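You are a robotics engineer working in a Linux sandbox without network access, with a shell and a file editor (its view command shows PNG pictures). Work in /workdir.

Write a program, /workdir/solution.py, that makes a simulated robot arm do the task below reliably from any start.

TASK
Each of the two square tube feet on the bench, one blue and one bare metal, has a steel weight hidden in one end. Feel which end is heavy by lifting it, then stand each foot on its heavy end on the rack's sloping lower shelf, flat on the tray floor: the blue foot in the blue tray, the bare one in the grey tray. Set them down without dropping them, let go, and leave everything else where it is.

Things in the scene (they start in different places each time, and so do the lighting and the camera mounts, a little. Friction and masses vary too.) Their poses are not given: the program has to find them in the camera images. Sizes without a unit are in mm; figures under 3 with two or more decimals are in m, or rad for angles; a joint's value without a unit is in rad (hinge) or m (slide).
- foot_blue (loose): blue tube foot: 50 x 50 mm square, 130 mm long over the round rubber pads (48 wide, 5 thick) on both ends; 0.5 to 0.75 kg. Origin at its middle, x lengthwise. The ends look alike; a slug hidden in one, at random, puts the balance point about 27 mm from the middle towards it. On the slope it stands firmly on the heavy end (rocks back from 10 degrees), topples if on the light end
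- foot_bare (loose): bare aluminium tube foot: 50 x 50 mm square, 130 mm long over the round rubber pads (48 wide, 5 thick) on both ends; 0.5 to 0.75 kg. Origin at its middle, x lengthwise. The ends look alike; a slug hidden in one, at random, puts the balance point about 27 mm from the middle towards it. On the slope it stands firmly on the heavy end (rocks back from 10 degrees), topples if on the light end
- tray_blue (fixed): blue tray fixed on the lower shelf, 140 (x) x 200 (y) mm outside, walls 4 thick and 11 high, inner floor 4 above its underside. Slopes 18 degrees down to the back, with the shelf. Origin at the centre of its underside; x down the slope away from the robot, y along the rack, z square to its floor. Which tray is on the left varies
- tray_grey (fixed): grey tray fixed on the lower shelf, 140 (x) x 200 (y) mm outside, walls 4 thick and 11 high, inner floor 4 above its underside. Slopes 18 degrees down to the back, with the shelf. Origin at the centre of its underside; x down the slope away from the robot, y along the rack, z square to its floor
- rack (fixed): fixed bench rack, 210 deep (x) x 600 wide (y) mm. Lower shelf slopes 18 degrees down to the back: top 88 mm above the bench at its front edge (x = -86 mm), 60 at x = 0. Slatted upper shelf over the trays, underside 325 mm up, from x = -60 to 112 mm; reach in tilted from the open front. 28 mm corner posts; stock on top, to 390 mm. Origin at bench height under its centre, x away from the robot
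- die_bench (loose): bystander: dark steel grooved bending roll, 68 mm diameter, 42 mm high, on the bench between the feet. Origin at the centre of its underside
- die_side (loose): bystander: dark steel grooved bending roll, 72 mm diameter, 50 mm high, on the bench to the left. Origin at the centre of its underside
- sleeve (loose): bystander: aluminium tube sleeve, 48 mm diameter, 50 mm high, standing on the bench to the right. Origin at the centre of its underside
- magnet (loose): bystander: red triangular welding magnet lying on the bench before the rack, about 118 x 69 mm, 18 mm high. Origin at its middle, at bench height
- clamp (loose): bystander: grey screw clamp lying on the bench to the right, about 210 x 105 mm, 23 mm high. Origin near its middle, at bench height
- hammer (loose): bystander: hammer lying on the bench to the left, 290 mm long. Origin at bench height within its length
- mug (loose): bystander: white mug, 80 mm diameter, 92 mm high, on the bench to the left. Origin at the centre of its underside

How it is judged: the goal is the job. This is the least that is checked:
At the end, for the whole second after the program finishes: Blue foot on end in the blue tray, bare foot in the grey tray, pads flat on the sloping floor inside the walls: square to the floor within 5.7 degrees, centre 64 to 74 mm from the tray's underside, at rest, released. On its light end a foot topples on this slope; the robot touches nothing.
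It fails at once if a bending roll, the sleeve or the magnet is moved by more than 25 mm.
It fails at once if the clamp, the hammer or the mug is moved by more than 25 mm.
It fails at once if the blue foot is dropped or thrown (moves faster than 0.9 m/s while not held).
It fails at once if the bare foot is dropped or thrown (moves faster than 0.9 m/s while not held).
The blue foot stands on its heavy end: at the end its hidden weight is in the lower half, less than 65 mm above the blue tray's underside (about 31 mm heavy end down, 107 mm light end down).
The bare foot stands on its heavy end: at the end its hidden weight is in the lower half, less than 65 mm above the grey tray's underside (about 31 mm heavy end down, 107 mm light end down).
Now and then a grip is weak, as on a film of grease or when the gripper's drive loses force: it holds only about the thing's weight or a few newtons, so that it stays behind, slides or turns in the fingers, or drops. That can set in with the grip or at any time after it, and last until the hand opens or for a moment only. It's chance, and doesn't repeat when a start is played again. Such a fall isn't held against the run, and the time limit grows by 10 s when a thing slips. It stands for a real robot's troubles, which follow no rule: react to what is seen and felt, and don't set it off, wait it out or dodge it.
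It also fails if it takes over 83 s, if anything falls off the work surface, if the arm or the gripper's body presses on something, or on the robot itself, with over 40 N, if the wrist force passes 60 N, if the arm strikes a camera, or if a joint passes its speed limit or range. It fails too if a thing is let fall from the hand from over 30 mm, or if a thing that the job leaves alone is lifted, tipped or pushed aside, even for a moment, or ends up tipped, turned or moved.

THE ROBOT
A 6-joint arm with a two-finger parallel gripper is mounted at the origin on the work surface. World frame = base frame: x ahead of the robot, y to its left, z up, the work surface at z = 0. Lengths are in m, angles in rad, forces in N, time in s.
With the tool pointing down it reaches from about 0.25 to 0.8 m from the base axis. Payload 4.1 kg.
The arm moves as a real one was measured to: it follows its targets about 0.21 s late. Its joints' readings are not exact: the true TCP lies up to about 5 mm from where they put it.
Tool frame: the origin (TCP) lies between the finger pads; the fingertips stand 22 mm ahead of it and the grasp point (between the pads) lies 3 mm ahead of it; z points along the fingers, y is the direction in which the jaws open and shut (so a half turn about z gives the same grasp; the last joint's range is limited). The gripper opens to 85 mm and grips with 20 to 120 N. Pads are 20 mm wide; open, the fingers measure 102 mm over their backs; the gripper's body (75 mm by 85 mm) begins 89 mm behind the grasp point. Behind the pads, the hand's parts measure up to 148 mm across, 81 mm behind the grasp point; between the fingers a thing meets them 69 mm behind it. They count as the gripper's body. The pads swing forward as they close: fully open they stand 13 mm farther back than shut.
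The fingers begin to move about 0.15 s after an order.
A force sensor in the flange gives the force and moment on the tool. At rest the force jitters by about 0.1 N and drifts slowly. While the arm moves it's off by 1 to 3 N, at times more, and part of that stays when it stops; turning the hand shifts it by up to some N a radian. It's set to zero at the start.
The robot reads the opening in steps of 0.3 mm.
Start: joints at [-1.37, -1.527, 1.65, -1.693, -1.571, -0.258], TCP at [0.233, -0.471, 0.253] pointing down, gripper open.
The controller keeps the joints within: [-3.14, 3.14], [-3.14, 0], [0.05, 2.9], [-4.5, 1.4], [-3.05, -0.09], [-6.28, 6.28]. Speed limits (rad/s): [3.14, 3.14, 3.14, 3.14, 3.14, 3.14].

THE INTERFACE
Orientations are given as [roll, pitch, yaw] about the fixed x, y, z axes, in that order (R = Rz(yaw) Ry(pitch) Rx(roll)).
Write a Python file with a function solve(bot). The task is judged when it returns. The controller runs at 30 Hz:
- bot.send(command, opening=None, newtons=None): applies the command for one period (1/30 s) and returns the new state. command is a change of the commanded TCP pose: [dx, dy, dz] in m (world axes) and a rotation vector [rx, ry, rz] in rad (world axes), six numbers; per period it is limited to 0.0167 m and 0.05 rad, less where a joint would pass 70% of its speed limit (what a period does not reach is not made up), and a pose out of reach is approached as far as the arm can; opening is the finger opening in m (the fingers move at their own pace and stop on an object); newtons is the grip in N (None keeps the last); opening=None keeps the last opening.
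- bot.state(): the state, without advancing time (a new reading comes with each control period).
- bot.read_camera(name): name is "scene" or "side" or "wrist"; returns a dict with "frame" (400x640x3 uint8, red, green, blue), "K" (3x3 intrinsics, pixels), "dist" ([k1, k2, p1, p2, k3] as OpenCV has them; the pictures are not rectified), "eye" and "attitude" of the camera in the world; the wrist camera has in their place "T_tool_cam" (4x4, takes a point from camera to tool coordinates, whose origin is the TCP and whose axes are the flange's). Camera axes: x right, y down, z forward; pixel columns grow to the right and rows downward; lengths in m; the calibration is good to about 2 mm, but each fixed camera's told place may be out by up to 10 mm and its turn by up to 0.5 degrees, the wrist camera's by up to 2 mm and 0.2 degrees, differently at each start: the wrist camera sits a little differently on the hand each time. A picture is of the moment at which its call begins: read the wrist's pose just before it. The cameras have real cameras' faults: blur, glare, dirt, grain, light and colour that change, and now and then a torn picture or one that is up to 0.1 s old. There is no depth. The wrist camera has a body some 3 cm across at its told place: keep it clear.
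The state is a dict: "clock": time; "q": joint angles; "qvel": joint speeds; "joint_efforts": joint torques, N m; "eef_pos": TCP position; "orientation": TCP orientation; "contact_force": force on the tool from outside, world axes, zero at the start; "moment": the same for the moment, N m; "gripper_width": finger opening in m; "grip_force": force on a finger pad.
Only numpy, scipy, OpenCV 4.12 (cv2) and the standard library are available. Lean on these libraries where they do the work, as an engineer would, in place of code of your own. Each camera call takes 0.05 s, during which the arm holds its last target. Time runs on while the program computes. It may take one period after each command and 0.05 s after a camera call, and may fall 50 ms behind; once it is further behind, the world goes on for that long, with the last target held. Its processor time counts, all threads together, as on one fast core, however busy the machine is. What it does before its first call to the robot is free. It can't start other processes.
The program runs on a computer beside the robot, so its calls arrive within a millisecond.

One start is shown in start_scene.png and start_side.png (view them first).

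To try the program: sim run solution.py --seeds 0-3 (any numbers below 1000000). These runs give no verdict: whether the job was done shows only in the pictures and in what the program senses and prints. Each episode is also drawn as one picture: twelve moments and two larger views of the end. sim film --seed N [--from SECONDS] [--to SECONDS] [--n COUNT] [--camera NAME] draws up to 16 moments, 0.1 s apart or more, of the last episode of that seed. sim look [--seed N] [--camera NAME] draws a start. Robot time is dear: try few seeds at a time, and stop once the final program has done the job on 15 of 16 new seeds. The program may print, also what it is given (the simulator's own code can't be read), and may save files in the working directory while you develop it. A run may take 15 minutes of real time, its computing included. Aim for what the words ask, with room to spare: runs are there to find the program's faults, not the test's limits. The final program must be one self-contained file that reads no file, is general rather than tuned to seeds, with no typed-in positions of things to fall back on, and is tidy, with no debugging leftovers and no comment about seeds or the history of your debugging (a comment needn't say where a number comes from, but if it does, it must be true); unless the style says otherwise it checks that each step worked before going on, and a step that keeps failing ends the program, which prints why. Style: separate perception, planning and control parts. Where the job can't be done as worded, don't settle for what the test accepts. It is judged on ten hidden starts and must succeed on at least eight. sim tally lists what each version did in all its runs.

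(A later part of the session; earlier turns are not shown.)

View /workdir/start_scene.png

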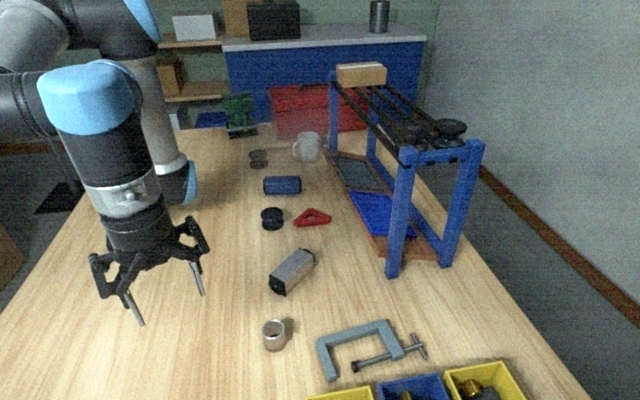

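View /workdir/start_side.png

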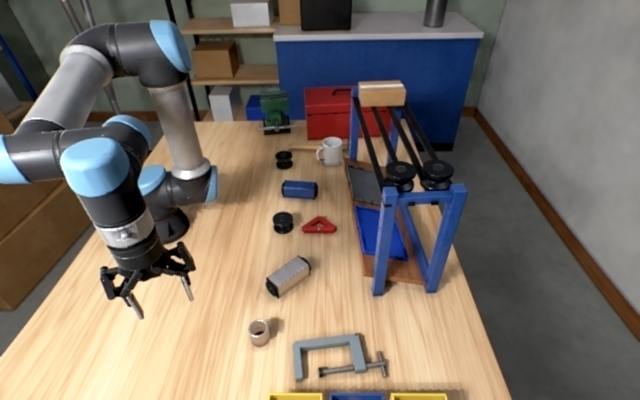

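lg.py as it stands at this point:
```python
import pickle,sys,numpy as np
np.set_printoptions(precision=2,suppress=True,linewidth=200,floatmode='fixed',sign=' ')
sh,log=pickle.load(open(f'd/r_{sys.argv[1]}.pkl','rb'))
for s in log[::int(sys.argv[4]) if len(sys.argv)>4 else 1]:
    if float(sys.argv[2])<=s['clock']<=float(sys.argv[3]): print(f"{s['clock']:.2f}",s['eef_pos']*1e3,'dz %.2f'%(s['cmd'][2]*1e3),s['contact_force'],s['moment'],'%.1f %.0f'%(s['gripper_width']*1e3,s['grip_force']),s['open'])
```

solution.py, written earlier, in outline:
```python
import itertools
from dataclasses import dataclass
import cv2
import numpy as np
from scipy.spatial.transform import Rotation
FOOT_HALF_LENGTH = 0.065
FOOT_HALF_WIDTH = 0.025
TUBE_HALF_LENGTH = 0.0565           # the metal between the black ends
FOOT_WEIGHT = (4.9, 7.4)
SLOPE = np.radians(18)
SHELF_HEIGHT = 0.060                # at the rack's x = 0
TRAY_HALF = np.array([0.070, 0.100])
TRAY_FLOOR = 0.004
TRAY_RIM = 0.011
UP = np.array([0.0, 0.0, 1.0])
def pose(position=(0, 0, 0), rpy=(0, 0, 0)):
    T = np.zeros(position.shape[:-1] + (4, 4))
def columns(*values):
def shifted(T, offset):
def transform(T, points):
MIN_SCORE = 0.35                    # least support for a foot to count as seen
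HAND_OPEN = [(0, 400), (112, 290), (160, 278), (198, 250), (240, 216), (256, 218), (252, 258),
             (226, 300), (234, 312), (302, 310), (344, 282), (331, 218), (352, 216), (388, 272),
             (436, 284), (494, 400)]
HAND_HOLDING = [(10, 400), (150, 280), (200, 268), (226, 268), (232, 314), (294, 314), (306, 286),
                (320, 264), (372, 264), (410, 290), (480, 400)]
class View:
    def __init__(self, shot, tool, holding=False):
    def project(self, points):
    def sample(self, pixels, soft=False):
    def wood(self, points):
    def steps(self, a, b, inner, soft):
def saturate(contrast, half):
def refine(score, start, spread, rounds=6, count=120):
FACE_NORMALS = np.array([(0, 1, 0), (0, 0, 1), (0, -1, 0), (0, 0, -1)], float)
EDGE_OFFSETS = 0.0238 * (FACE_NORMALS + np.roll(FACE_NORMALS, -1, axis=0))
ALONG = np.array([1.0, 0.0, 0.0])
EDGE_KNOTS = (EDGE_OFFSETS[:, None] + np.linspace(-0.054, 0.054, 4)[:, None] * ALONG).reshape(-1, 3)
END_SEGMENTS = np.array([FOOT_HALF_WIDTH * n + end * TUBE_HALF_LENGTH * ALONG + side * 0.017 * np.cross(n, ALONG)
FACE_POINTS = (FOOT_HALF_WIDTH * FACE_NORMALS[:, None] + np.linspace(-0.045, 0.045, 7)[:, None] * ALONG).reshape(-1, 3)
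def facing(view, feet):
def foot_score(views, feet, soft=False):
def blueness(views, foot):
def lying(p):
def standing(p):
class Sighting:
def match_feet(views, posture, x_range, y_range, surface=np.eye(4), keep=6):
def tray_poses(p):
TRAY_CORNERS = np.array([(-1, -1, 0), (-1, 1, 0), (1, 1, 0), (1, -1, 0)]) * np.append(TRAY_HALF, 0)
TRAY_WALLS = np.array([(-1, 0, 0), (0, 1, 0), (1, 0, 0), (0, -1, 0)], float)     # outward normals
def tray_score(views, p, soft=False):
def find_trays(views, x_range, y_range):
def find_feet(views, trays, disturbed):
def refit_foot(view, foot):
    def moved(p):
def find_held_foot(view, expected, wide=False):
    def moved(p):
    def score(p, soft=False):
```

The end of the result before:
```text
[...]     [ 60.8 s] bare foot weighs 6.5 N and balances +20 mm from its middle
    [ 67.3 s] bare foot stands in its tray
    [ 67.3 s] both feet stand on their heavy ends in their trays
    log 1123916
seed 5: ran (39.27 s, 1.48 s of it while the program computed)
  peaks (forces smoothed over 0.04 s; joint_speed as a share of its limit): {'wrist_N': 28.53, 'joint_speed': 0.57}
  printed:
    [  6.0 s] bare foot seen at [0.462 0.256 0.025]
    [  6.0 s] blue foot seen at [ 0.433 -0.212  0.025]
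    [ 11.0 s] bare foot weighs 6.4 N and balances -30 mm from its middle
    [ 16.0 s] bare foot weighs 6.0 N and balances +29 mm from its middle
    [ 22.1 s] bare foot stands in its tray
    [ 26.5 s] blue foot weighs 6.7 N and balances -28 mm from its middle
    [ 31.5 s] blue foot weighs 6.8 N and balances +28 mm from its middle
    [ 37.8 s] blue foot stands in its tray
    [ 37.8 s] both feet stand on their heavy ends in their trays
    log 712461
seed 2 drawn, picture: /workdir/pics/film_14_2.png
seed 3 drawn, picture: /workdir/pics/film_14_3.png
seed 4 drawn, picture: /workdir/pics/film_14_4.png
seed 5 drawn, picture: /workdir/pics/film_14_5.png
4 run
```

```bash
cd /workdir; cat > ih.py <<'E'
import pickle,sys
from solution import *
np.set_printoptions(precision=1,suppress=True,floatmode='fixed',sign=' ')
rows=[]
for a in sys.argv[1:]:
    k,t0,t1=a.split(':');sh,log=pickle.load(open(f'd/r_{k}.pkl','rb'));ims=[];prev=None
    for s in sh:
        st=s['state']
        if float(t0)<=st['clock']<=float(t1):
            v=View(s,np.eye(4),True)
            if prev is None: prev=max((find_held_foot(v,np.linalg.inv(pose((0,0,.005),(np.pi,-sg*GRASP_LEAN,0)))) for sg in(1,-1)),key=lambda s:s.score).pose
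            f=find_held_foot(v,prev)
            ends=np.array([(x*TUBE_HALF_LENGTH,0,.025) for x in(-1,1)]);r=v.project(transform(f.pose,ends))[:,1].min()
            print(k,'%.1f'%st['clock'],f.pose[:3,3]*1e3,'ang %.1f row %.1f sc %.2f'%(np.degrees(np.arcsin(f.pose[2,0])),r,f.score),'w %.1f f %.0f'%(st['gripper_width']*1e3,st['grip_force']))
            im=cv2.resize(s['frame'][120:330,240:340,::-1],None,fx=1.5,fy=1.5);cv2.putText(im,'%.1f'%st['clock'],(2,14),0,.5,(0,255,0),1);ims.append(im)
    ims=ims[:13];rows.append(np.hstack(ims+[ims[0]*0]*(13-len(ims))))
cv2.imwrite('m.png',np.vstack(rows))
E
python3 ih.py 1086820:14:21 874368:25:38 1123916:26:34 1123916:40:53 1123916:14:21; python3 lg.py 1086820 10.3 15.4 3;  python3 lg.py 1086820 20 21.4
```

View /workdir/m.png

```text
1086820 14.4 [ 1.1  1.2  7.8] ang -14.2 row 187.5 sc 0.44 w 48.5 f 41
1086820 15.3 [ 1.4  1.2  7.3] ang -14.4 row 187.5 sc 0.45 w 48.5 f 42
1086820 15.9 [ 1.3  1.1  7.4] ang -14.3 row 187.6 sc 0.45 w 48.5 f 42
1086820 16.6 [-0.0  0.9  9.4] ang -13.9 row 188.4 sc 0.49 w 48.5 f 42
1086820 17.2 [ 0.1  1.0  9.4] ang -13.5 row 187.6 sc 0.42 w 48.5 f 42
1086820 17.8 [ 3.0  1.0  7.5] ang -12.0 row 181.4 sc 0.35 w 48.5 f 42
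1086820 17.9 [ 2.9  1.0  7.6] ang -11.7 row 181.1 sc 0.37 w 48.5 f 42
1086820 18.2 [ 0.4  1.1  8.5] ang -14.3 row 188.5 sc 0.34 w 48.5 f 42
1086820 20.1 [ 1.2  1.4  7.5] ang -14.3 row 187.6 sc 0.34 w 48.5 f 43
874368 25.5 [-1.3  0.8  6.5] ang 14.5 row 164.4 sc 0.51 w 48.5 f 39
874368 26.4 [-1.0  0.8  7.1] ang 13.4 row 164.4 sc 0.51 w 48.5 f 42
874368 27.0 [-0.9  1.1  5.9] ang 13.5 row 164.4 sc 0.52 w 48.5 f 42
874368 27.6 [ 0.1  0.5  8.0] ang 10.1 row 164.4 sc 0.48 w 48.5 f 43
874368 28.2 [ 0.3 -0.4 11.9] ang 8.4 row 164.4 sc 0.42 w 48.5 f 43
874368 28.8 [ 3.5  0.7  7.1] ang 16.4 row 156.4 sc 0.42 w 48.5 f 43
874368 28.9 [ 3.4  0.8  6.2] ang 17.1 row 156.4 sc 0.42 w 48.5 f 43
874368 29.3 [ 3.8  0.9  6.4] ang 15.4 row 156.5 sc 0.41 w 48.5 f 43
874368 29.4 [ 4.1  1.1  6.2] ang 14.6 row 156.4 sc 0.41 w 48.5 f 43
874368 29.4 [ 3.7  0.9  6.9] ang 15.5 row 156.5 sc 0.41 w 48.5 f 43
874368 31.2 [  2.8   0.6  12.3] ang 8.1 row 160.6 sc 0.41 w 48.5 f 43
874368 31.3 [  2.8   0.6  11.1] ang 8.6 row 160.6 sc 0.41 w 48.5 f 43
874368 31.3 [  3.1   0.7  12.5] ang 7.5 row 160.6 sc 0.41 w 48.5 f 43
874368 33.4 [-1.0  0.6  9.4] ang 16.7 row 162.6 sc 0.43 w 48.5 f 42
874368 33.5 [-1.0  0.5  9.1] ang 16.8 row 162.6 sc 0.43 w 48.5 f 42
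874368 35.4 [-4.7  0.1 13.4] ang 18.1 row 166.5 sc 0.43 w 48.5 f 41
874368 35.4 [-5.3  0.8  8.1] ang 23.0 row 166.9 sc 0.43 w 48.5 f 41
874368 35.5 [-4.8  0.1 13.0] ang 19.8 row 166.1 sc 0.43 w 48.5 f 41
1123916 26.7 [-2.6 -1.5 24.3] ang 7.3 row 166.8 sc 0.58 w 48.5 f 39
1123916 27.6 [-3.0 -1.5 25.0] ang 8.1 row 166.7 sc 0.58 w 48.5 f 42
1123916 28.2 [  3.3   0.8  14.3] ang -1.0 row 166.5 sc 0.58 w 48.5 f 42
1123916 28.8 [ 1.4 -0.5 18.5] ang 4.0 row 164.4 sc 0.59 w 48.5 f 42
1123916 28.9 [ 1.4 -0.5 18.5] ang 4.1 row 164.4 sc 0.59 w 48.5 f 42
1123916 29.4 [ 1.9 -0.2 17.6] ang 3.1 row 164.6 sc 0.59 w 48.5 f 42
1123916 29.4 [ 1.9 -0.2 17.6] ang 3.1 row 164.6 sc 0.59 w 48.5 f 42
1123916 29.5 [ 1.8 -0.2 18.0] ang 3.8 row 164.2 sc 0.59 w 48.5 f 42
1123916 31.4 [ 1.7 -1.5 17.5] ang 2.3 row 165.4 sc 0.57 w 48.5 f 42
1123916 40.5 [-0.3 -1.3 20.5] ang 3.8 row 166.7 sc 0.53 w 48.5 f 41
1123916 44.4 [ 6.8 -1.9  5.0] ang -10.5 row 173.7 sc 0.31 w 75.1 f 0
1123916 46.4 [ 0.5 -1.1 19.1] ang 2.7 row 166.7 sc 0.53 w 48.5 f 41
1123916 47.3 [-0.4 -1.1 20.3] ang 3.3 row 167.2 sc 0.53 w 48.5 f 42
1123916 47.9 [-0.5 -0.7 20.4] ang 2.9 row 167.6 sc 0.52 w 48.5 f 42
1123916 48.5 [-0.9 -0.7 21.1] ang 3.6 row 167.6 sc 0.50 w 48.5 f 42
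1123916 48.6 [-0.7 -0.7 20.8] ang 3.5 row 167.4 sc 0.49 w 48.5 f 42
1123916 49.1 [ 0.8 -0.7 19.3] ang 4.3 row 165.0 sc 0.50 w 48.5 f 42
1123916 49.2 [ 0.9 -0.7 19.3] ang 4.4 row 164.7 sc 0.50 w 48.5 f 42
1123916 49.2 [ 0.8 -0.7 19.3] ang 4.3 row 165.0 sc 0.50 w 48.5 f 42
1123916 51.2 [-3.8 -3.2 27.2] ang 8.2 row 167.3 sc 0.53 w 48.5 f 42
1123916 14.8 [ 0.3  1.0  9.7] ang -13.0 row 186.4 sc 0.59 w 48.5 f 42
1123916 15.7 [  0.0   0.9  10.3] ang -12.9 row 186.6 sc 0.59 w 48.5 f 42
1123916 16.3 [  0.0   0.9  10.1] ang -13.0 row 186.7 sc 0.60 w 48.5 f 42
1123916 16.9 [-0.0  0.9 10.4] ang -12.9 row 186.7 sc 0.61 w 48.5 f 42
1123916 17.5 [-1.4  0.5 12.3] ang -12.3 row 187.3 sc 0.55 w 48.5 f 42
1123916 18.1 [ 2.3  0.9  9.8] ang -10.2 row 179.4 sc 0.50 w 48.5 f 42
1123916 18.2 [ 3.6  0.7  7.7] ang -10.6 row 178.4 sc 0.52 w 48.5 f 42
1123916 18.6 [-4.6  0.7 17.5] ang -10.1 row 187.7 sc 0.51 w 48.5 f 42
1123916 20.7 [ 0.0  0.9  9.8] ang -13.2 row 187.2 sc 0.48 w 48.5 f 43
10.39 [ 442.13  213.03   41.49] dz -0.03 [-0.01  1.50 -5.64] [ 0.13  0.59 -0.00] 48.5 42 0.0
10.49 [ 442.14  213.03   41.50] dz -0.67 [-0.18  1.16 -5.80] [ 0.12  0.58 -0.00] 48.5 42 0.0
10.59 [ 442.18  213.04   41.03] dz -1.42 [-0.03  1.25 -5.23] [ 0.12  0.59 -0.01] 48.5 42 0.0
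10.69 [ 442.20  213.05   39.19] dz -0.80 [ 0.57  1.94 -4.87] [ 0.11  0.57 -0.01] 48.5 42 0.0
10.79 [ 442.15  213.03   36.43] dz -0.08 [-0.14  1.28 -5.28] [ 0.10  0.60 -0.02] 48.5 42 0.0
10.89 [ 442.09  213.02   34.33] dz 0.00 [-0.15  1.18 -5.10] [ 0.11  0.60 -0.02] 48.5 42 0.0
10.99 [ 442.10  213.01   33.28] dz 0.00 [ 0.29  1.02 -5.28] [ 0.11  0.59 -0.01] 48.5 42 0.0
11.09 [ 442.12  213.02   32.84] dz 0.00 [-0.05  1.21 -5.15] [ 0.11  0.59 -0.01] 48.5 42 0.0
11.19 [ 442.12  213.03   32.66] dz -0.37 [ 0.05  1.13 -4.97] [ 0.10  0.59 -0.01] 48.5 42 0.0
11.29 [ 442.14  213.04   32.32] dz -0.37 [-0.05  1.39 -4.70] [ 0.11  0.60 -0.01] 48.5 42 0.0
11.39 [ 442.15  213.03   31.61] dz -0.37 [-0.35  1.04 -4.92] [ 0.10  0.58 -0.00] 48.5 42 0.0
11.49 [ 442.20  213.02   30.75] dz -0.37 [-10.29  -1.22  10.59] [-0.60  2.33 -0.29] 48.5 44 0.0
11.59 [ 442.47  213.09   30.66] dz 0.00 [-14.10  -2.04  18.88] [-0.93  2.97 -0.37] 48.5 45 0.0
11.69 [ 442.46  213.09   30.73] dz 0.00 [-8.56 -1.28 10.47] [-0.58  1.97 -0.23] 48.5 44 0.0
11.79 [ 442.45  213.09   30.76] dz 0.00 [-5.78 -0.30  6.71] [-0.36  1.48 -0.14] 48.5 43 0.046471
11.89 [ 442.44  213.08   30.77] dz 0.00 [-4.75 -0.20  5.00] [-0.27  1.28 -0.09] 48.5 43 0.047977692307692305
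11.99 [ 442.43  213.08   30.77] dz 0.00 [-4.37 -0.04  4.63] [-0.24  1.19 -0.09] 48.5 43 0.04948438461538461
12.09 [ 442.41  213.08   30.74] dz 0.00 [ 0.70  0.98 -3.14] [ 0.05  0.25 -0.05] 48.8 30 0.050991076923076924
12.19 [ 442.34  213.03   30.53] dz 0.00 [-0.11  1.50  0.59] [ 0.06  0.36 -0.01] 50.4 0 0.05249776923076923
12.29 [ 442.53  213.10   30.74] dz 0.00 [-0.10  1.41  0.16] [ 0.06  0.37 -0.02] 51.7 0 0.075
12.39 [ 442.54  213.10   30.75] dz 0.00 [-0.20  1.30  0.50] [ 0.08  0.38 -0.01] 54.2 0 0.075
12.49 [ 442.54  213.10   30.75] dz 0.00 [-0.12  1.17  0.53] [ 0.07  0.37 -0.01] 69.0 0 0.075
12.59 [ 442.54  213.10   30.76] dz 0.00 [-0.21  1.24  0.39] [ 0.06  0.37 -0.01] 75.1 0 0.075
12.69 [ 442.53  213.10   30.75] dz -0.00 [-0.14  1.28  0.43] [ 0.06  0.38 -0.00] 75.1 0 0.075
12.79 [ 442.48  213.11   30.71] dz -0.03 [-0.41  1.38  0.37] [ 0.06  0.39 -0.01] 75.1 0 0.075
12.89 [ 442.28  213.16   30.48] dz -0.07 [-1.17  2.08  0.26] [ 0.07  0.44 -0.01] 75.1 0 0.075
12.99 [ 442.37  213.30   29.69] dz -0.08 [-0.80  1.56  0.74] [ 0.06  0.36 -0.01] 75.1 0 0.075
13.09 [ 443.02  213.36   28.64] dz -0.06 [-0.19  1.64  0.50] [ 0.00  0.15 -0.01] 75.1 0 0.075
13.19 [ 443.53  213.24   28.04] dz -0.01 [ 0.81  0.77 -0.33] [-0.03 -0.15 -0.01] 75.1 0 0.075
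13.29 [ 443.57  213.04   28.38] dz 0.00 [ 1.38  1.89 -0.03] [-0.09 -0.32 -0.00] 75.1 0 0.075
13.39 [ 443.22  212.96   29.04] dz 0.00 [ 0.90  1.19 -0.48] [-0.09 -0.35  0.00] 75.1 0 0.075
13.49 [ 442.89  213.00   29.56] dz 0.00 [ 0.32  1.41 -0.32] [-0.10 -0.36 -0.01] 75.1 0 0.075
13.59 [ 442.70  213.05   29.79] dz 0.00 [-0.14  1.09 -0.59] [-0.09 -0.38 -0.01] 75.1 0 0.075
13.69 [ 442.60  213.07   29.91] dz 0.00 [ 0.51  1.47 -0.45] [-0.11 -0.37  0.01] 75.1 0 0.075
13.79 [ 442.57  213.09   29.97] dz 0.00 [ 0.49  1.25 -0.71] [-0.09 -0.37  0.00] 75.1 0 0.075
13.89 [ 442.55  213.10   29.99] dz 0.00 [ 0.54  1.36 -0.65] [-0.10 -0.37  0.02] 75.1 0 0.075
13.99 [ 442.54  213.10   30.00] dz 0.00 [ 0.62  1.61 -0.62] [-0.10 -0.36  0.02] 75.1 0 0.0
14.09 [ 442.54  213.10   30.00] dz 0.00 [ 0.55  1.38 -0.74] [-0.09 -0.36 -0.00] 73.5 0 0.0
14.19 [ 442.54  213.10   30.00] dz 0.00 [ 0.51  1.62 -0.72] [-0.10 -0.37  0.01] 59.1 0 0.0
14.29 [ 442.67  213.09   30.31] dz 0.00 [-1.89  0.57  4.97] [-0.14  0.60  0.08] 48.5 41 0.0
14.39 [ 442.66  213.10   30.31] dz 0.00 [-1.38  0.55  6.32] [-0.27  0.57  0.10] 48.5 41 0.0
14.60 [ 442.66  213.09   30.31] dz 0.58 [-1.13  0.70  5.58] [-0.27  0.48  0.11] 48.5 41 0.0
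14.70 [ 442.57  213.08   30.49] dz 1.94 [ 1.23  1.86 -4.41] [-0.04 -0.84 -0.05] 48.5 42 0.0
14.80 [ 442.24  213.01   32.21] dz 1.33 [-0.23  1.47 -6.80] [-0.20 -0.87 -0.01] 48.5 42 0.0
14.90 [ 442.31  213.03   35.89] dz 0.14 [ 0.28  1.47 -5.93] [-0.19 -0.85 -0.01] 48.5 42 0.0
15.00 [ 442.39  213.05   38.97] dz 0.00 [-0.04  1.72 -5.70] [-0.18 -0.85 -0.01] 48.5 42 0.0
15.10 [ 442.37  213.04   40.56] dz 0.00 [-0.45  2.07 -5.84] [-0.21 -0.85 -0.01] 48.5 42 0.0
15.20 [ 442.35  213.04   41.24] dz 0.00 [-0.13  1.78 -6.06] [-0.20 -0.85 -0.00] 48.5 42 0.0
15.30 [ 442.33  213.04   41.51] dz 0.00 [-0.01  1.72 -6.06] [-0.20 -0.86 -0.01] 48.5 42 0.0
20.02 [ 688.55 -140.53  133.51] dz 0.00 [-2.27  2.35  2.25] [ 0.29  1.32  0.07] 48.5 43 0.0
20.05 [ 688.56 -140.52  133.52] dz 0.00 [-2.08  2.16  2.16] [ 0.28  1.36  0.09] 48.5 43 0.0
20.13 [ 688.57 -140.51  133.53] dz 0.00 [-2.11  2.52  1.60] [ 0.29  1.43  0.10] 48.5 43 0.046471
20.17 [ 688.57 -140.50  133.53] dz 0.00 [-2.15  2.19  1.61] [ 0.30  1.46  0.10] 48.5 43 0.04697323076923077
20.20 [ 688.57 -140.50  133.53] dz 0.00 [-2.10  2.45  1.53] [ 0.31  1.47  0.10] 48.5 43 0.047475461538461536
20.23 [ 688.57 -140.50  133.52] dz 0.00 [-1.93  2.63  1.41] [ 0.32  1.46  0.10] 48.5 43 0.047977692307692305
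20.27 [ 688.57 -140.50  133.54] dz 0.00 [-2.15  2.50  1.25] [ 0.32  1.49  0.11] 48.5 43 0.04847992307692307
20.30 [ 688.57 -140.50  133.53] dz 0.00 [-2.19  2.41  1.42] [ 0.32  1.48  0.12] 48.5 43 0.04898215384615384
20.33 [ 688.57 -140.50  133.53] dz 0.00 [-2.01  2.46  1.44] [ 0.32  1.49  0.11] 48.5 43 0.04948438461538461
20.37 [ 688.57 -140.50  133.54] dz 0.00 [-2.26  2.49  1.34] [ 0.32  1.50  0.12] 48.5 43 0.049986615384615386
20.40 [ 688.58 -140.49  133.53] dz 0.00 [-2.04  2.57  1.44] [ 0.33  1.48  0.13] 48.5 43 0.050488846153846155
20.43 [ 688.57 -140.49  133.51] dz 0.00 [-0.80  2.38  0.24] [ 0.30  1.49  0.08] 48.8 31 0.050991076923076924
20.47 [ 688.57 -140.50  133.46] dz 0.00 [ 1.02  2.30 -0.80] [ 0.24  1.37  0.03] 49.4 17 0.05149330769230769
20.50 [ 688.58 -140.52  133.43] dz 0.00 [ 1.10  1.64 -0.79] [ 0.10  1.42 -0.11] 49.8 5 0.05199553846153846
20.53 [ 688.57 -140.59  133.44] dz 0.00 [-0.74  0.96  0.33] [-0.02  1.45 -0.23] 50.4 0 0.05249776923076923
20.57 [ 688.58 -140.61  133.50] dz 0.00 [-1.45  1.66  0.60] [ 0.09  1.47 -0.04] 50.7 0 0.053
20.60 [ 688.58 -140.60  133.52] dz 0.00 [-1.47  1.79  0.84] [ 0.09  1.46 -0.03] 51.4 0 0.075
20.63 [ 688.58 -140.60  133.53] dz 0.00 [-1.59  1.88  1.01] [ 0.08  1.45 -0.03] 51.7 0 0.075
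20.67 [ 688.58 -140.61  133.54] dz 0.00 [-1.42  1.64  0.77] [ 0.08  1.44 -0.04] 52.3 0 0.075
20.70 [ 688.58 -140.61  133.55] dz 0.00 [-1.47  1.83  0.82] [ 0.09  1.46 -0.04] 53.0 0 0.075
20.73 [ 688.58 -140.61  133.55] dz 0.00 [-1.68  1.70  0.57] [ 0.09  1.45 -0.04] 54.2 0 0.075
20.77 [ 688.58 -140.61  133.55] dz 0.00 [-1.41  1.76  0.82] [ 0.08  1.46 -0.05] 59.1 0 0.075
20.80 [ 688.58 -140.61  133.55] dz 0.00 [-1.59  1.64  1.02] [ 0.08  1.45 -0.04] 63.9 0 0.075
20.83 [ 688.58 -140.61  133.55] dz 0.00 [-1.55  1.73  0.74] [ 0.09  1.45 -0.04] 69.0 0 0.075
20.87 [ 688.58 -140.61  133.55] dz 0.00 [-1.58  1.58  0.90] [ 0.08  1.47 -0.02] 73.8 0 0.075
20.90 [ 688.58 -140.61  133.55] dz 0.00 [-1.55  1.54  0.99] [ 0.08  1.45 -0.05] 74.8 0 0.075
20.93 [ 688.58 -140.61  133.55] dz 0.00 [-1.29  1.89  0.81] [ 0.09  1.45 -0.04] 75.1 0 0.075
20.97 [ 688.58 -140.61  133.55] dz 0.00 [-1.40  1.58  0.92] [ 0.08  1.44 -0.04] 75.1 0 0.075
21.00 [ 688.58 -140.61  133.55] dz 0.00 [-1.42  1.78  0.89] [ 0.08  1.45 -0.04] 75.1 0 0.075
21.03 [ 688.58 -140.61  133.55] dz 0.08 [-1.39  1.78  0.66] [ 0.06  1.45 -0.04] 75.1 0 0.075
21.07 [ 688.57 -140.61  133.55] dz 0.38 [-1.42  1.74  0.92] [ 0.09  1.45 -0.03] 75.1 0 0.075
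21.10 [ 688.54 -140.63  133.56] dz 0.94 [-1.18  1.92  0.78] [ 0.08  1.45 -0.04] 75.1 0 0.075
21.13 [ 688.43 -140.66  133.61] dz 1.72 [-1.40  1.62  0.77] [ 0.08  1.45 -0.03] 75.1 0 0.075
21.17 [ 688.13 -140.61  133.78] dz 2.58 [-1.20  1.63  0.84] [ 0.08  1.45 -0.05] 75.1 0 0.075
21.20 [ 687.42 -140.52  134.09] dz 3.35 [-1.34  1.70  0.51] [ 0.09  1.46 -0.03] 75.1 0 0.075
21.23 [ 686.21 -140.43  134.82] dz 3.91 [-1.13  2.42  0.25] [ 0.08  1.45 -0.04] 75.1 0 0.075
21.27 [ 684.27 -140.30  136.00] dz 4.21 [-0.70  2.21  0.14] [ 0.08  1.45 -0.03] 75.1 0 0.075
21.30 [ 681.51 -140.12  137.65] dz 4.29 [-0.44  2.52 -0.24] [ 0.09  1.46 -0.03] 75.1 0 0.075
21.33 [ 677.94 -139.89  139.84] dz 4.29 [-0.88  2.19  1.00] [ 0.08  1.46 -0.04] 75.1 0 0.075
21.37 [ 673.63 -139.63  142.53] dz 4.29 [-0.82  2.13  0.39] [ 0.07  1.46 -0.02] 75.1 0 0.075
21.40 [ 668.69 -139.34  145.62] dz 4.29 [-0.97  1.70 -0.28] [ 0.09  1.45 -0.04] 75.1 0 0.075
```

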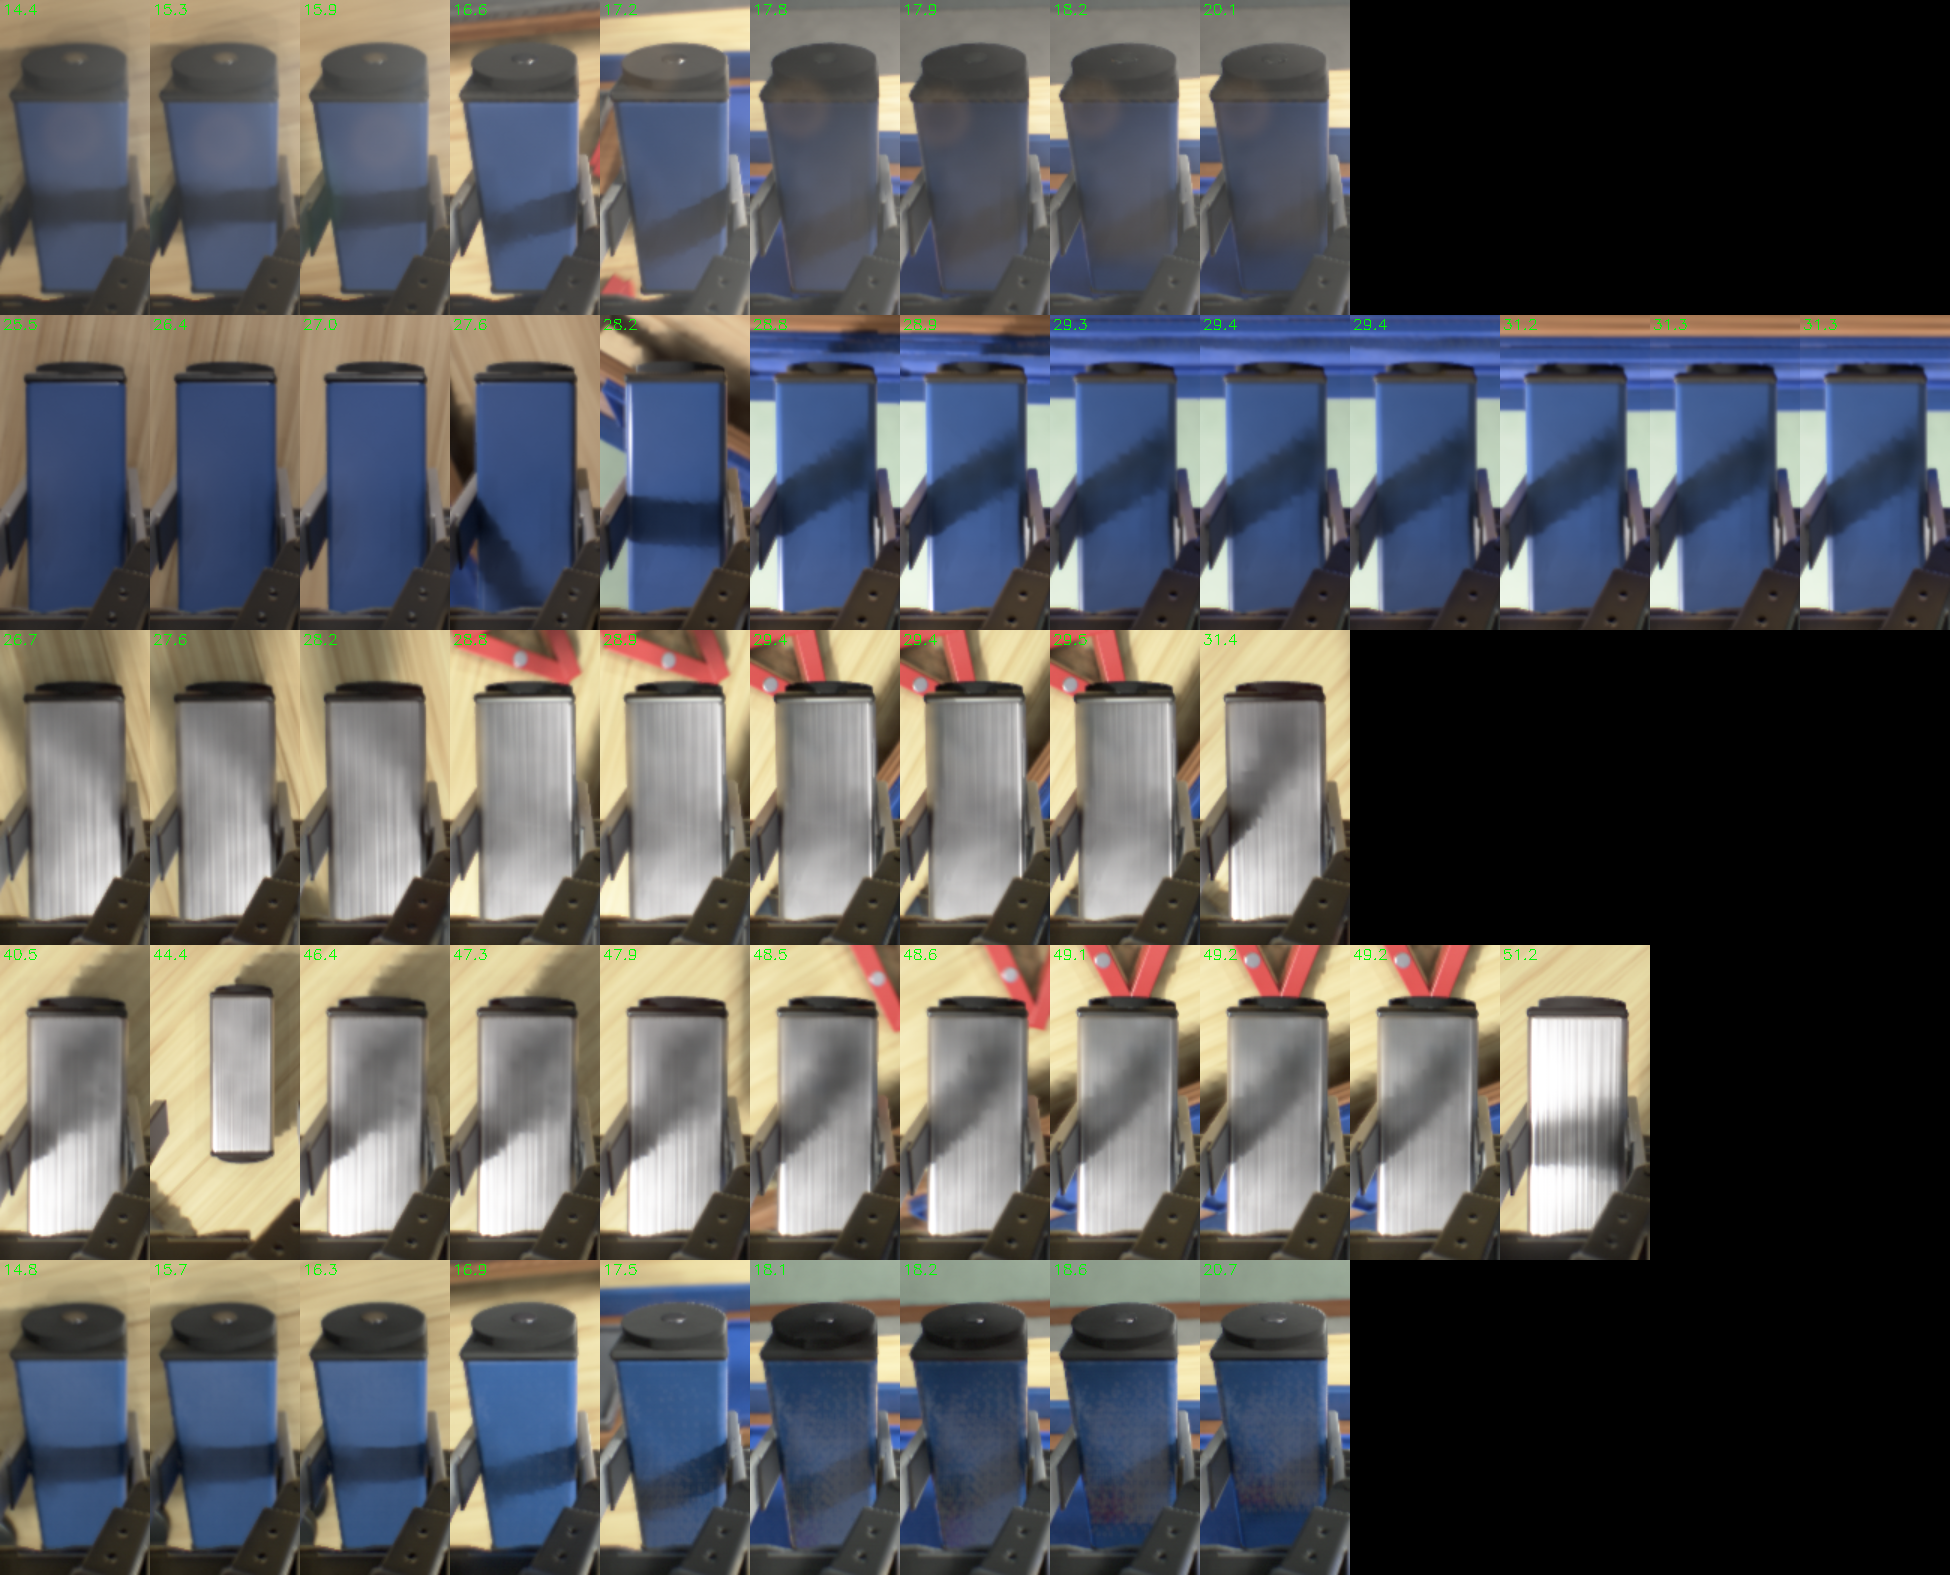

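```bash
cd /workdir; cat > ds.py <<'E'
import pickle,glob
from solution import *
def grips(keys=None):
    out=[]
    for f in sorted(glob.glob('d/r_*.pkl')):
        if keys and not any(k in f for k in keys): continue
        sh,log=pickle.load(open(f,'rb'));t=np.array([s['clock'] for s in log]);w=np.array([s['gripper_width'] for s in log]);cur=None;last=-1
        for s in sh:
            c=s['state']['clock']
            if s['state']['gripper_width']>.055: continue
            if cur is None or w[(t>last)&(t<c)].max(initial=0)>.06: cur=[];out.append((f,cur))
            cur.append(s);last=c
    return out
def nominal(s):
    v=View(s,np.eye(4),True)
    return max((np.linalg.inv(pose((0,0,.005),(np.pi,-sg*GRASP_LEAN,0))) for sg in(1,-1)),key=lambda h:max(foot_score([v],pose([(x,0,z) for x in np.arange(-.004,.004,.0005) for z in (0,.002,.004)])@h)))
E
cat > new.py <<'E'
from solution import *
def end_mask(view, held):
    """Pixels of the black end that the camera sees on a held foot."""
    ring = np.linspace(0, 2*np.pi, 16, endpoint=False)
    pad = columns(FOOT_HALF_LENGTH, 0.024*np.cos(ring), 0.024*np.sin(ring))
    cap = np.array(list(itertools.product((0.055, 0.060), (-0.025, 0.025), (-0.025, 0.025))))
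    ends = [view.project(transform(held, np.vstack([pad, cap]) * (side, 1, 1))) for side in (-1, 1)]
    mask = np.zeros(view.sharp.shape[:2], np.uint8)
    cv2.fillConvexPoly(mask, cv2.convexHull(min(ends, key=lambda e: e[:, 1].mean()).round().astype(np.int32)), 1)
    return cv2.dilate(mask, np.ones((7, 5), np.uint8))
def grad(view):
    L = view.sharp[..., 0]
    g = np.dstack([cv2.Sobel(L, cv2.CV_32F, 1, 0), cv2.Sobel(L, cv2.CV_32F, 0, 1)]) / 8
    return g / (np.linalg.norm(g, axis=2, keepdims=True) + 0.06)
class EndMark:
    def __init__(s, view, held):
        mask = end_mask(view, held); s.x, s.y, s.w, s.h = cv2.boundingRect(mask)
        s.t = (grad(view) * mask[..., None])[s.y:s.y+s.h, s.x:s.x+s.w].astype(np.float32)
    def shift(s, view):
        r = cv2.matchTemplate(grad(view)[s.y-12:s.y+s.h+12, s.x-2:s.x+s.w+2], s.t, cv2.TM_CCORR).max(1) / np.square(s.t).sum()
        k = r.argmax(); d = 0.5*(r[k-1]-r[k+1])/(r[k-1]-2*r[k]+r[k+1]) if 0<k<24 else 0
        return k-12+d, r.max(), r[11:14].max()/np.delete(r,range(10,15)).max()
if __name__=='__main__':
    from ds import *
    for f,g in grips():
        h=nominal(g[0]);m=EndMark(View(g[0],np.eye(4),True),h)
        print(f[4:-4],'%.1f'%g[0]['state']['clock'],'%+d'%np.sign(h[2,0]),' | '.join('%.1f %.2f %.1f'%m.shift(View(s,np.eye(4),True)) for s in g[1:]))
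E
python3 new.py
```

```text
1085187 10.0 +1 
1086820 9.4 +1 0.0 1.00 2.2
1086820 14.4 -1 0.1 0.97 1.4 | 0.3 0.96 1.4 | 0.4 0.68 1.3 | 0.3 0.69 1.6 | 0.5 0.79 1.3 | 0.6 0.79 1.3 | 0.7 0.77 1.3 | 0.5 0.73 1.3
1086820 25.7 +1 0.0 0.97 3.7
1086820 30.7 -1 0.2 0.98 1.7 | 0.3 0.93 1.7 | 0.9 0.70 1.4 | -0.4 0.59 2.4 | 0.0 0.87 2.0 | 0.1 0.84 1.9 | 0.0 0.80 1.9
1123916 9.8 +1 -0.0 0.98 2.4
1123916 14.8 -1 0.2 0.97 1.6 | 0.3 0.96 1.5 | 0.3 0.74 1.7 | 0.2 0.34 1.1 | -0.4 0.67 1.4 | -0.4 0.64 1.4 | -0.1 0.60 1.7 | -0.1 0.55 1.7
1123916 26.7 +1 -0.0 0.99 2.0 | 0.1 0.94 1.8 | -0.1 0.66 1.9 | -0.1 0.65 2.0 | -0.3 0.65 1.8 | -0.3 0.64 1.8 | -0.3 0.64 1.8 | 0.2 0.82 1.7 | -0.1 0.80 1.9
1123916 40.5 +1 
1123916 46.4 +1 0.0 0.99 2.2 | 0.1 0.98 2.1 | 0.2 0.93 2.1 | 0.2 0.92 2.2 | 0.1 0.90 2.5 | 0.1 0.90 2.4 | 0.1 0.90 2.5 | 0.3 0.83 1.6 | 0.2 0.82 1.7
1123916 59.9 +1 0.1 0.99 2.0 | 0.2 0.96 2.0 | 0.1 0.93 2.2 | -0.3 0.53 1.7 | -0.3 0.69 1.7 | -0.2 0.74 1.8 | 0.7 0.61 1.4
712461 10.1 +1 -0.0 1.00 2.2
712461 15.1 -1 0.1 0.84 1.5 | 0.2 0.88 1.5 | 0.4 0.65 1.4 | 0.0 0.38 1.6 | -0.1 0.40 1.5 | -0.1 0.37 1.4
712461 25.6 +1 -0.0 1.00 2.0
712461 30.6 -1 0.0 0.94 1.7 | 0.2 0.93 1.8 | 0.2 0.65 1.8 | -0.2 0.26 1.3 | -0.5 0.32 1.5 | -0.5 0.32 1.4 | -0.5 0.33 1.4
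733013 10.6 +1 -0.0 0.82 2.6 | 0.9 0.83 1.2
733013 22.7 +1 
733013 27.4 -1 0.3 0.67 2.7 | 0.2 0.71 2.8
874368 9.8 +1 0.0 0.99 2.0
874368 14.8 -1 0.1 0.97 1.7 | 0.2 0.98 1.6 | -0.4 0.50 1.7 | -0.5 0.46 1.5 | -0.5 0.43 1.4 | -0.7 0.42 1.4
874368 25.5 +1 -0.1 0.99 4.2 | 0.0 0.99 4.9 | -0.2 0.88 2.5 | -0.8 0.33 1.1 | -0.7 0.47 1.9 | -0.8 0.47 1.7 | -0.2 0.45 2.3 | -0.2 0.45 2.3 | -0.2 0.45 2.3 | 0.8 0.48 1.6 | 0.8 0.48 1.6 | 0.8 0.48 1.6 | 3.4 0.42 0.4 | 3.4 0.42 0.4 | 8.5 0.46 0.2 | 8.5 0.46 0.2 | 8.5 0.46 0.2
```

```bash
cd /workdir; cat > new2.py <<'E'
from solution import *
import sys
CORNER_RADIUS=0.0035; TUBE=0.0245
RING=np.linspace(0,2*np.pi,17)
RIM=columns(0,0.024*np.cos(RING),0.024*np.sin(RING))
W=dict(out=1,flat=.5,end=1,rim=1,cap=1)
def held_score(view, feet, soft=False):
    n=len(feet)
    eye=np.einsum("nji,nj->ni", feet[:, :3, :3], view.eye - feet[:, :3, 3])
    faces=facing(view,feet)
    centre=view.project(feet[:,:3,3])
    def pixels(local): return view.project(transform(feet,local.reshape(n,-1,3))).reshape(local.shape[:-1]+(2,))
    def contrast(a,b,inner): return view.steps(a,b,inner,soft)
    total=0;weight=0
    # outlines
    axes=(TUBE-CORNER_RADIUS)*(FACE_NORMALS+np.roll(FACE_NORMALS,-1,0))
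    ray=eye[:,None]-axes; side=np.cross(ray,ALONG); side/=np.linalg.norm(side,axis=-1,keepdims=True); side*=np.sign((side*axes).sum(-1,keepdims=True))
    shown=faces>0; outline=shown!=np.roll(shown,-1,1)
    xs=np.linspace(-.054,.054,5)[:,None]*ALONG
    k=pixels((axes+CORNER_RADIUS*side)[:,:,None]+xs)
    step,seen=contrast(k[:,:,:-1],k[:,:,1:],centre[:,None,None])
    e=saturate(np.linalg.norm(step*np.float32([.7,1,1]),axis=-1),.2)
    w=seen*outline[...,None]; total+=W['out']*(e*w).sum((1,2)); weight+=W['out']*w.sum((1,2))
    best=FACE_NORMALS[faces.argmax(1)]; across=np.cross(best,ALONG)
    fl=TUBE*best[:,None]+np.array([-1,1])[:,None]*(TUBE-CORNER_RADIUS)*across[:,None]
    k=pixels(fl[:,:,None]+xs)
    step,seen=contrast(k[:,:,:-1],k[:,:,1:],centre[:,None,None])
    e=saturate(np.linalg.norm(step*np.float32([.7,1,1]),axis=-1),.2)
    total+=W['flat']*(e*seen).sum((1,2)); weight+=W['flat']*seen.sum((1,2))
    for end in (-1,1):
        k=pixels(fl*[1,.9,1]+end*TUBE_HALF_LENGTH*ALONG)
        step,seen=contrast(k[:,0],k[:,1],centre)
        e=saturate(step[:,0]+np.abs(step[:,1]),.3)
        total+=W['end']*2*e*seen; weight+=W['end']*2*seen
        rim=RIM+end*FOOT_HALF_LENGTH*ALONG; mid=(RIM[1:]+RIM[:-1])/2
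        sil=((eye@mid.T>0.024**2)!=(end*eye[:,:1]>FOOT_HALF_LENGTH))
        k=view.project(transform(feet,rim))
        step,seen=contrast(k[:,:-1],k[:,1:],centre[:,None])
        w=seen*sil*W['rim']*.35; total+=(saturate(-step[...,0],.3)*w).sum(1); weight+=w.sum(1)
        k=pixels((axes+(CORNER_RADIUS+.0005)*side)[:,:,None]+end*np.array([.0568,.0597])[:,None]*ALONG)
        step,seen=contrast(k[:,:,0],k[:,:,1],centre[:,None])
        w=seen*outline*W['cap']; total+=(saturate(-step[...,0],.3)*w).sum(1); weight+=w.sum(1)
    return total/(weight+4)
def find(view, expected):
    def moved(p): return pose(columns(p[..., 0], p[..., 3], p[..., 1]), columns(0, p[..., 2], 0)) @ expected
    def ok(feet):
        pads = np.einsum("nji,nj->ni", feet[:, :3, :3], feet[:, :3, 3]); return (np.abs(pads[:, 0]) < 0.08) & (np.abs(pads[:, 2]) < 0.042)
    def score(p,soft=False):
        f=moved(p); return held_score(view,f,soft)*ok(f)
    grid = np.array([(along * np.cos(turn + lean) + across * np.sin(turn + lean), across * np.cos(turn + lean) - along * np.sin(turn + lean), turn, 0)
                         for lean in [-np.arctan2(expected[2, 0], expected[0, 0])] for turn in np.radians(np.arange(-90, 90, 7.5))+.03
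                         for along in np.arange(-0.075, 0.076, 0.003) for across in np.arange(-0.024, 0.025, 0.008)])
    scores = foot_score([view],moved(grid),True);starts=[]
    for _ in range(4):
        starts.append(grid[scores.argmax()])
        scores[np.linalg.norm((grid - starts[-1]) / (0.012, 0.012, 0.25, 1), axis=1) < 1] = 0
    p, best = max((refine(score, p, (0.003, 0.005, 0.08, 0.001), 7, 140) for p in starts), key=lambda r: r[1])
    return p,best
if __name__=='__main__':
    from ds import *
    import time
    exec(sys.argv[1] if len(sys.argv)>1 else '')
    R=[];t=time.process_time()
    for f,g in grips():
        if '1085187' in f: continue
        h=nominal(g[0])
        for s in g[:9:2]:
            v=View(s,np.eye(4),True);p,b=find(v,h)
            R.append((p[0]*1e3,p[1]*1e3,np.degrees(p[2]),p[3]*1e3,b,np.sign(h[2,0])))
    R=np.array(R);np.set_printoptions(precision=1,suppress=True,linewidth=200)
    print(sys.argv[1:],(time.process_time()-t)/len(R))
    for sg in (1,-1):
        r=R[R[:,5]==sg];print(sg,'med',np.median(r,0),'sd',r.std(0));print(r[:,2])
E
export OMP_NUM_THREADS=1 OPENBLAS_NUM_THREADS=1; for a in "pass" "W['flat']=0" "W['flat']=0;W['cap']=2" "W['rim']=2;W['cap']=2"; do python3 new2.py "$a" > "o_$a.txt" & done; wait; cat o_*.txt; rm o_*.txt
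```

```text
["W['flat']=0"] 0.6159502727192981
1 med [-0.9  7.5 -0.3  0.2  0.5  1. ] sd [ 7.2  8.9 22.   1.   0.1  0. ]
[  1.3   0.6   1.    8.    1.6  -9.5  -7.4   1.3  -2.4  -2.3  -1.2  -2.8 -40.3 -61.6   0.2  -0.3  -1.7 -42.8   4.3 -61.3  -0.1 -28.2   1.  -57.2   1.    0.9 -52.    3.8   3.9]
-1 med [-0.7  2.9  0.1  0.9  0.4 -1. ] sd [ 3.5 17.7 34.7  0.8  0.1  0. ]
[  1.    0.9  82.   -0.4  89.6   1.4   0.2   2.2  -0.7   0.1   0.3  -0.2  -0.5  -0.6  -0.2  -0.2   0.6  -0.6   0.2  -0.  -84.3  83.5   0.7   1.   -3.3  85.1  -0.1  -0.1]
["W['flat']=0;W['cap']=2"] 0.5638684159298246
1 med [-0.9  9.4 -0.4  0.2  0.5  1. ] sd [ 9.3 10.  23.1  0.9  0.1  0. ]
[  1.1   2.5   1.5   7.9   1.   -9.5  -7.    1.7  -0.6  -0.9  -0.4  -2.2 -19.  -61.5   1.2   0.7  -1.4 -42.    4.1 -58.4  -0.4 -62.    1.  -56.9   0.7   0.2 -55.    3.7   2.9]
-1 med [-0.8  3.6  0.   0.7  0.4 -1. ] sd [ 2.7 18.2 32.9  0.7  0.1  0. ]
[ 0.2  0.4 86.3 -0.4 90.2  2.3  0.  -0.2 -0.6  0.   0.2  0.  -0.6  1.2 -0.3 -0.3  0.2 -0.7 -0.   0.  80.4 83.7  0.7  2.5 -3.9 88.7 -0.2 -0.2]
["W['rim']=2;W['cap']=2"] 0.5658322317543859
1 med [-0.8  4.8 -0.8  0.1  0.5  1. ] sd [ 8.9 11.9 20.4  0.9  0.1  0. ]
[  0.7   1.2   0.6   0.8   0.9  -0.6  -0.3   0.7  -1.4  -1.5  -0.8  -2.2 -29.  -57.3   0.6  -0.8  -1.2  -5.1  -2.1 -58.6  -0.5 -62.2   0.6 -44.5   1.4   1.3 -42.7  -2.5  -1.7]
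-1 med [-0.8  2.   0.   0.7  0.4 -1. ] sd [ 3.4 18.1 33.   0.9  0.1  0. ]
[ 0.2  0.5 82.2 -0.1 89.8  0.7 -0.3  0.  -0.8  0.   0.1  0.2 -0.5 -0.5 -0.3 -0.9  0.3 -0.8 -1.8 -1.4 82.7 83.8  0.9  0.6 -2.  90.6 -0.6 -0.4]
['pass'] 0.5845289590877193
1 med [-0.8  3.9 -1.3  0.5  0.4  1. ] sd [10.2  8.3 25.3  1.   0.1  0. ]
[  1.3   1.5   0.7   0.8   1.6  -0.6  -8.   -0.1  -2.7  -2.6  -0.3  -2.2 -40.5 -61.2  -1.   -0.5  -1.7 -43.   -3.  -58.1  -0.8 -84.5   0.8 -62.9   0.9   1.  -53.7  -2.1  -1.3]
-1 med [-0.7  1.4 -0.1  0.9  0.4 -1. ] sd [ 4.7 13.7 33.6  0.7  0.1  0. ]
[  0.5   0.5  81.8  -0.3  71.    0.7  -0.5   2.   -0.7   0.1   0.1  -0.1  -0.5  -0.4  -0.2  -0.2   0.6  -0.6  -1.4  -1.4 -86.   83.7   0.8   1.2  -1.5  86.8  -0.4  -0.6]
```

```bash
cd /workdir; sed -i "s/^W=.*/W=dict(out=1,flat=.5,end=1,rim=2,cap=2,c=4,mix=0)/; s/return total\/(weight+4)/return total\/(weight+W['c'])/; s/key=lambda r: r\[1\])/key=lambda r: r[1]*foot_score([view],moved(r[0][None]),W.get('soft',False))[0]**W['mix'])/" new2.py
export OMP_NUM_THREADS=1 OPENBLAS_NUM_THREADS=1; for a in "W['c']=20" "W['c']=1000" "W['mix']=1" "W['mix']=1;W['c']=20"; do python3 new2.py "$a" > "o_$a.txt" & done; wait; cat o_*.txt; rm o_*.txt
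```

```text
["W['c']=1000"] 0.3913553948596491
1 med [-0.8  8.6 -0.   0.2  0.   1. ] sd [ 9.9 11.7 24.6  0.9  0.   0. ]
[  0.6   1.5   0.9   7.7   8.1  -9.4  -5.5   0.7  -1.9  -1.3  -0.8  -1.5 -40.6 -59.1   7.9   8.  -63.3  -6.3   8.  -58.7  -0.  -62.3   0.8 -52.7   1.4   1.  -42.9   5.8   8.5]
-1 med [-0.7  3.9  0.6  0.6  0.  -1. ] sd [ 5.3 12.4 31.   0.8  0.   0. ]
[ 1.   0.9 76.8  0.8 71.9  0.2  0.9  0.6  0.6  0.1  0.2  0.1  0.1  0.2 -0.2 -0.3  0.5  0.9 -0.4 -0.  82.8 83.6  0.8 23.3  0.  90.8  0.4  0.7]
["W['c']=20"] 0.3860087989824561
1 med [-0.9  6.1 -0.7  0.3  0.3  1. ] sd [ 9.7 11.3 21.9  0.9  0.   0. ]
[  0.6   1.    0.9   0.7   1.   -0.2  -0.7   0.7  -1.2  -1.1  -0.4  -2.1 -40.3 -58.8   0.6  -0.8  -1.   -5.9   3.2 -58.5  -0.7 -62.1   0.9 -57.1   1.    0.6 -42.7  -2.4  -1.4]
-1 med [-0.7  3.2  0.1  0.7  0.3 -1. ] sd [ 4.5 11.5 31.1  0.8  0.1  0. ]
[ 0.8  1.1 75.5 -0.3 72.5  1.9 -0.1  0.1 -0.6  0.2  0.1  0.3 -0.5 -0.2 -0.2 -0.5 -0.  -0.5 -0.1  0.  82.8 83.7  0.8  1.2  0.3 90.6 -0.2 -0.2]
["W['mix']=1"] 0.3889583704210526
1 med [-0.8  4.6 -0.6  0.4  0.5  1. ] sd [ 8.6 11.9 22.7  1.   0.1  0. ]
[  2.4   1.2   0.6   0.8   0.9  -0.6  -0.3   0.7  -2.1  -1.5  -0.9  -2.2 -41.4 -64.4   0.6   0.3  -1.2  -5.1   3.1 -59.4  -0.5 -62.2   0.6 -44.5   1.1   1.3 -60.1  -2.5  -2.8]
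-1 med [-0.8  2.3 -0.2  0.5  0.4 -1. ] sd [ 4.7 19.7 36.8  0.9  0.1  0. ]
[  0.2   0.5  82.2  -0.1  89.8   0.7  -0.3   0.   -0.8  -1.6   0.1   0.2  -0.5  -0.5   0.2  -0.9   0.3  -0.8  -1.5  -1.4 -86.   87.1   0.9   0.6  -2.  -91.2  -0.6  -0.4]
["W['mix']=1;W['c']=20"] 0.39301592114035083
1 med [-0.9  7.1 -1.   0.4  0.3  1. ] sd [ 7.9 10.8 23.2  1.   0.   0. ]
[  0.6   1.    0.9  -7.8   1.  -10.4  -7.6   0.7  -1.4  -1.1  -0.6  -2.1 -20.5 -63.5   0.6   0.3  -1.  -42.1   3.3 -60.   -0.7 -62.1   1.7 -52.8   1.4   0.6 -62.6   2.2  -3. ]
-1 med [-0.6  3.2 -0.1  0.6  0.3 -1. ] sd [ 9.6  8.8 25.   0.7  0.1  0. ]
[  0.8   1.1  17.5  -0.3 -37.4   1.9  -0.1   0.1  -0.6  -0.4  -0.1   0.3  -0.5  -0.2  -0.2  -0.8  -0.   -0.5  -0.1   0.  -86.   31.3   0.8   1.2   0.3 -91.2  -0.2  -0.2]
```

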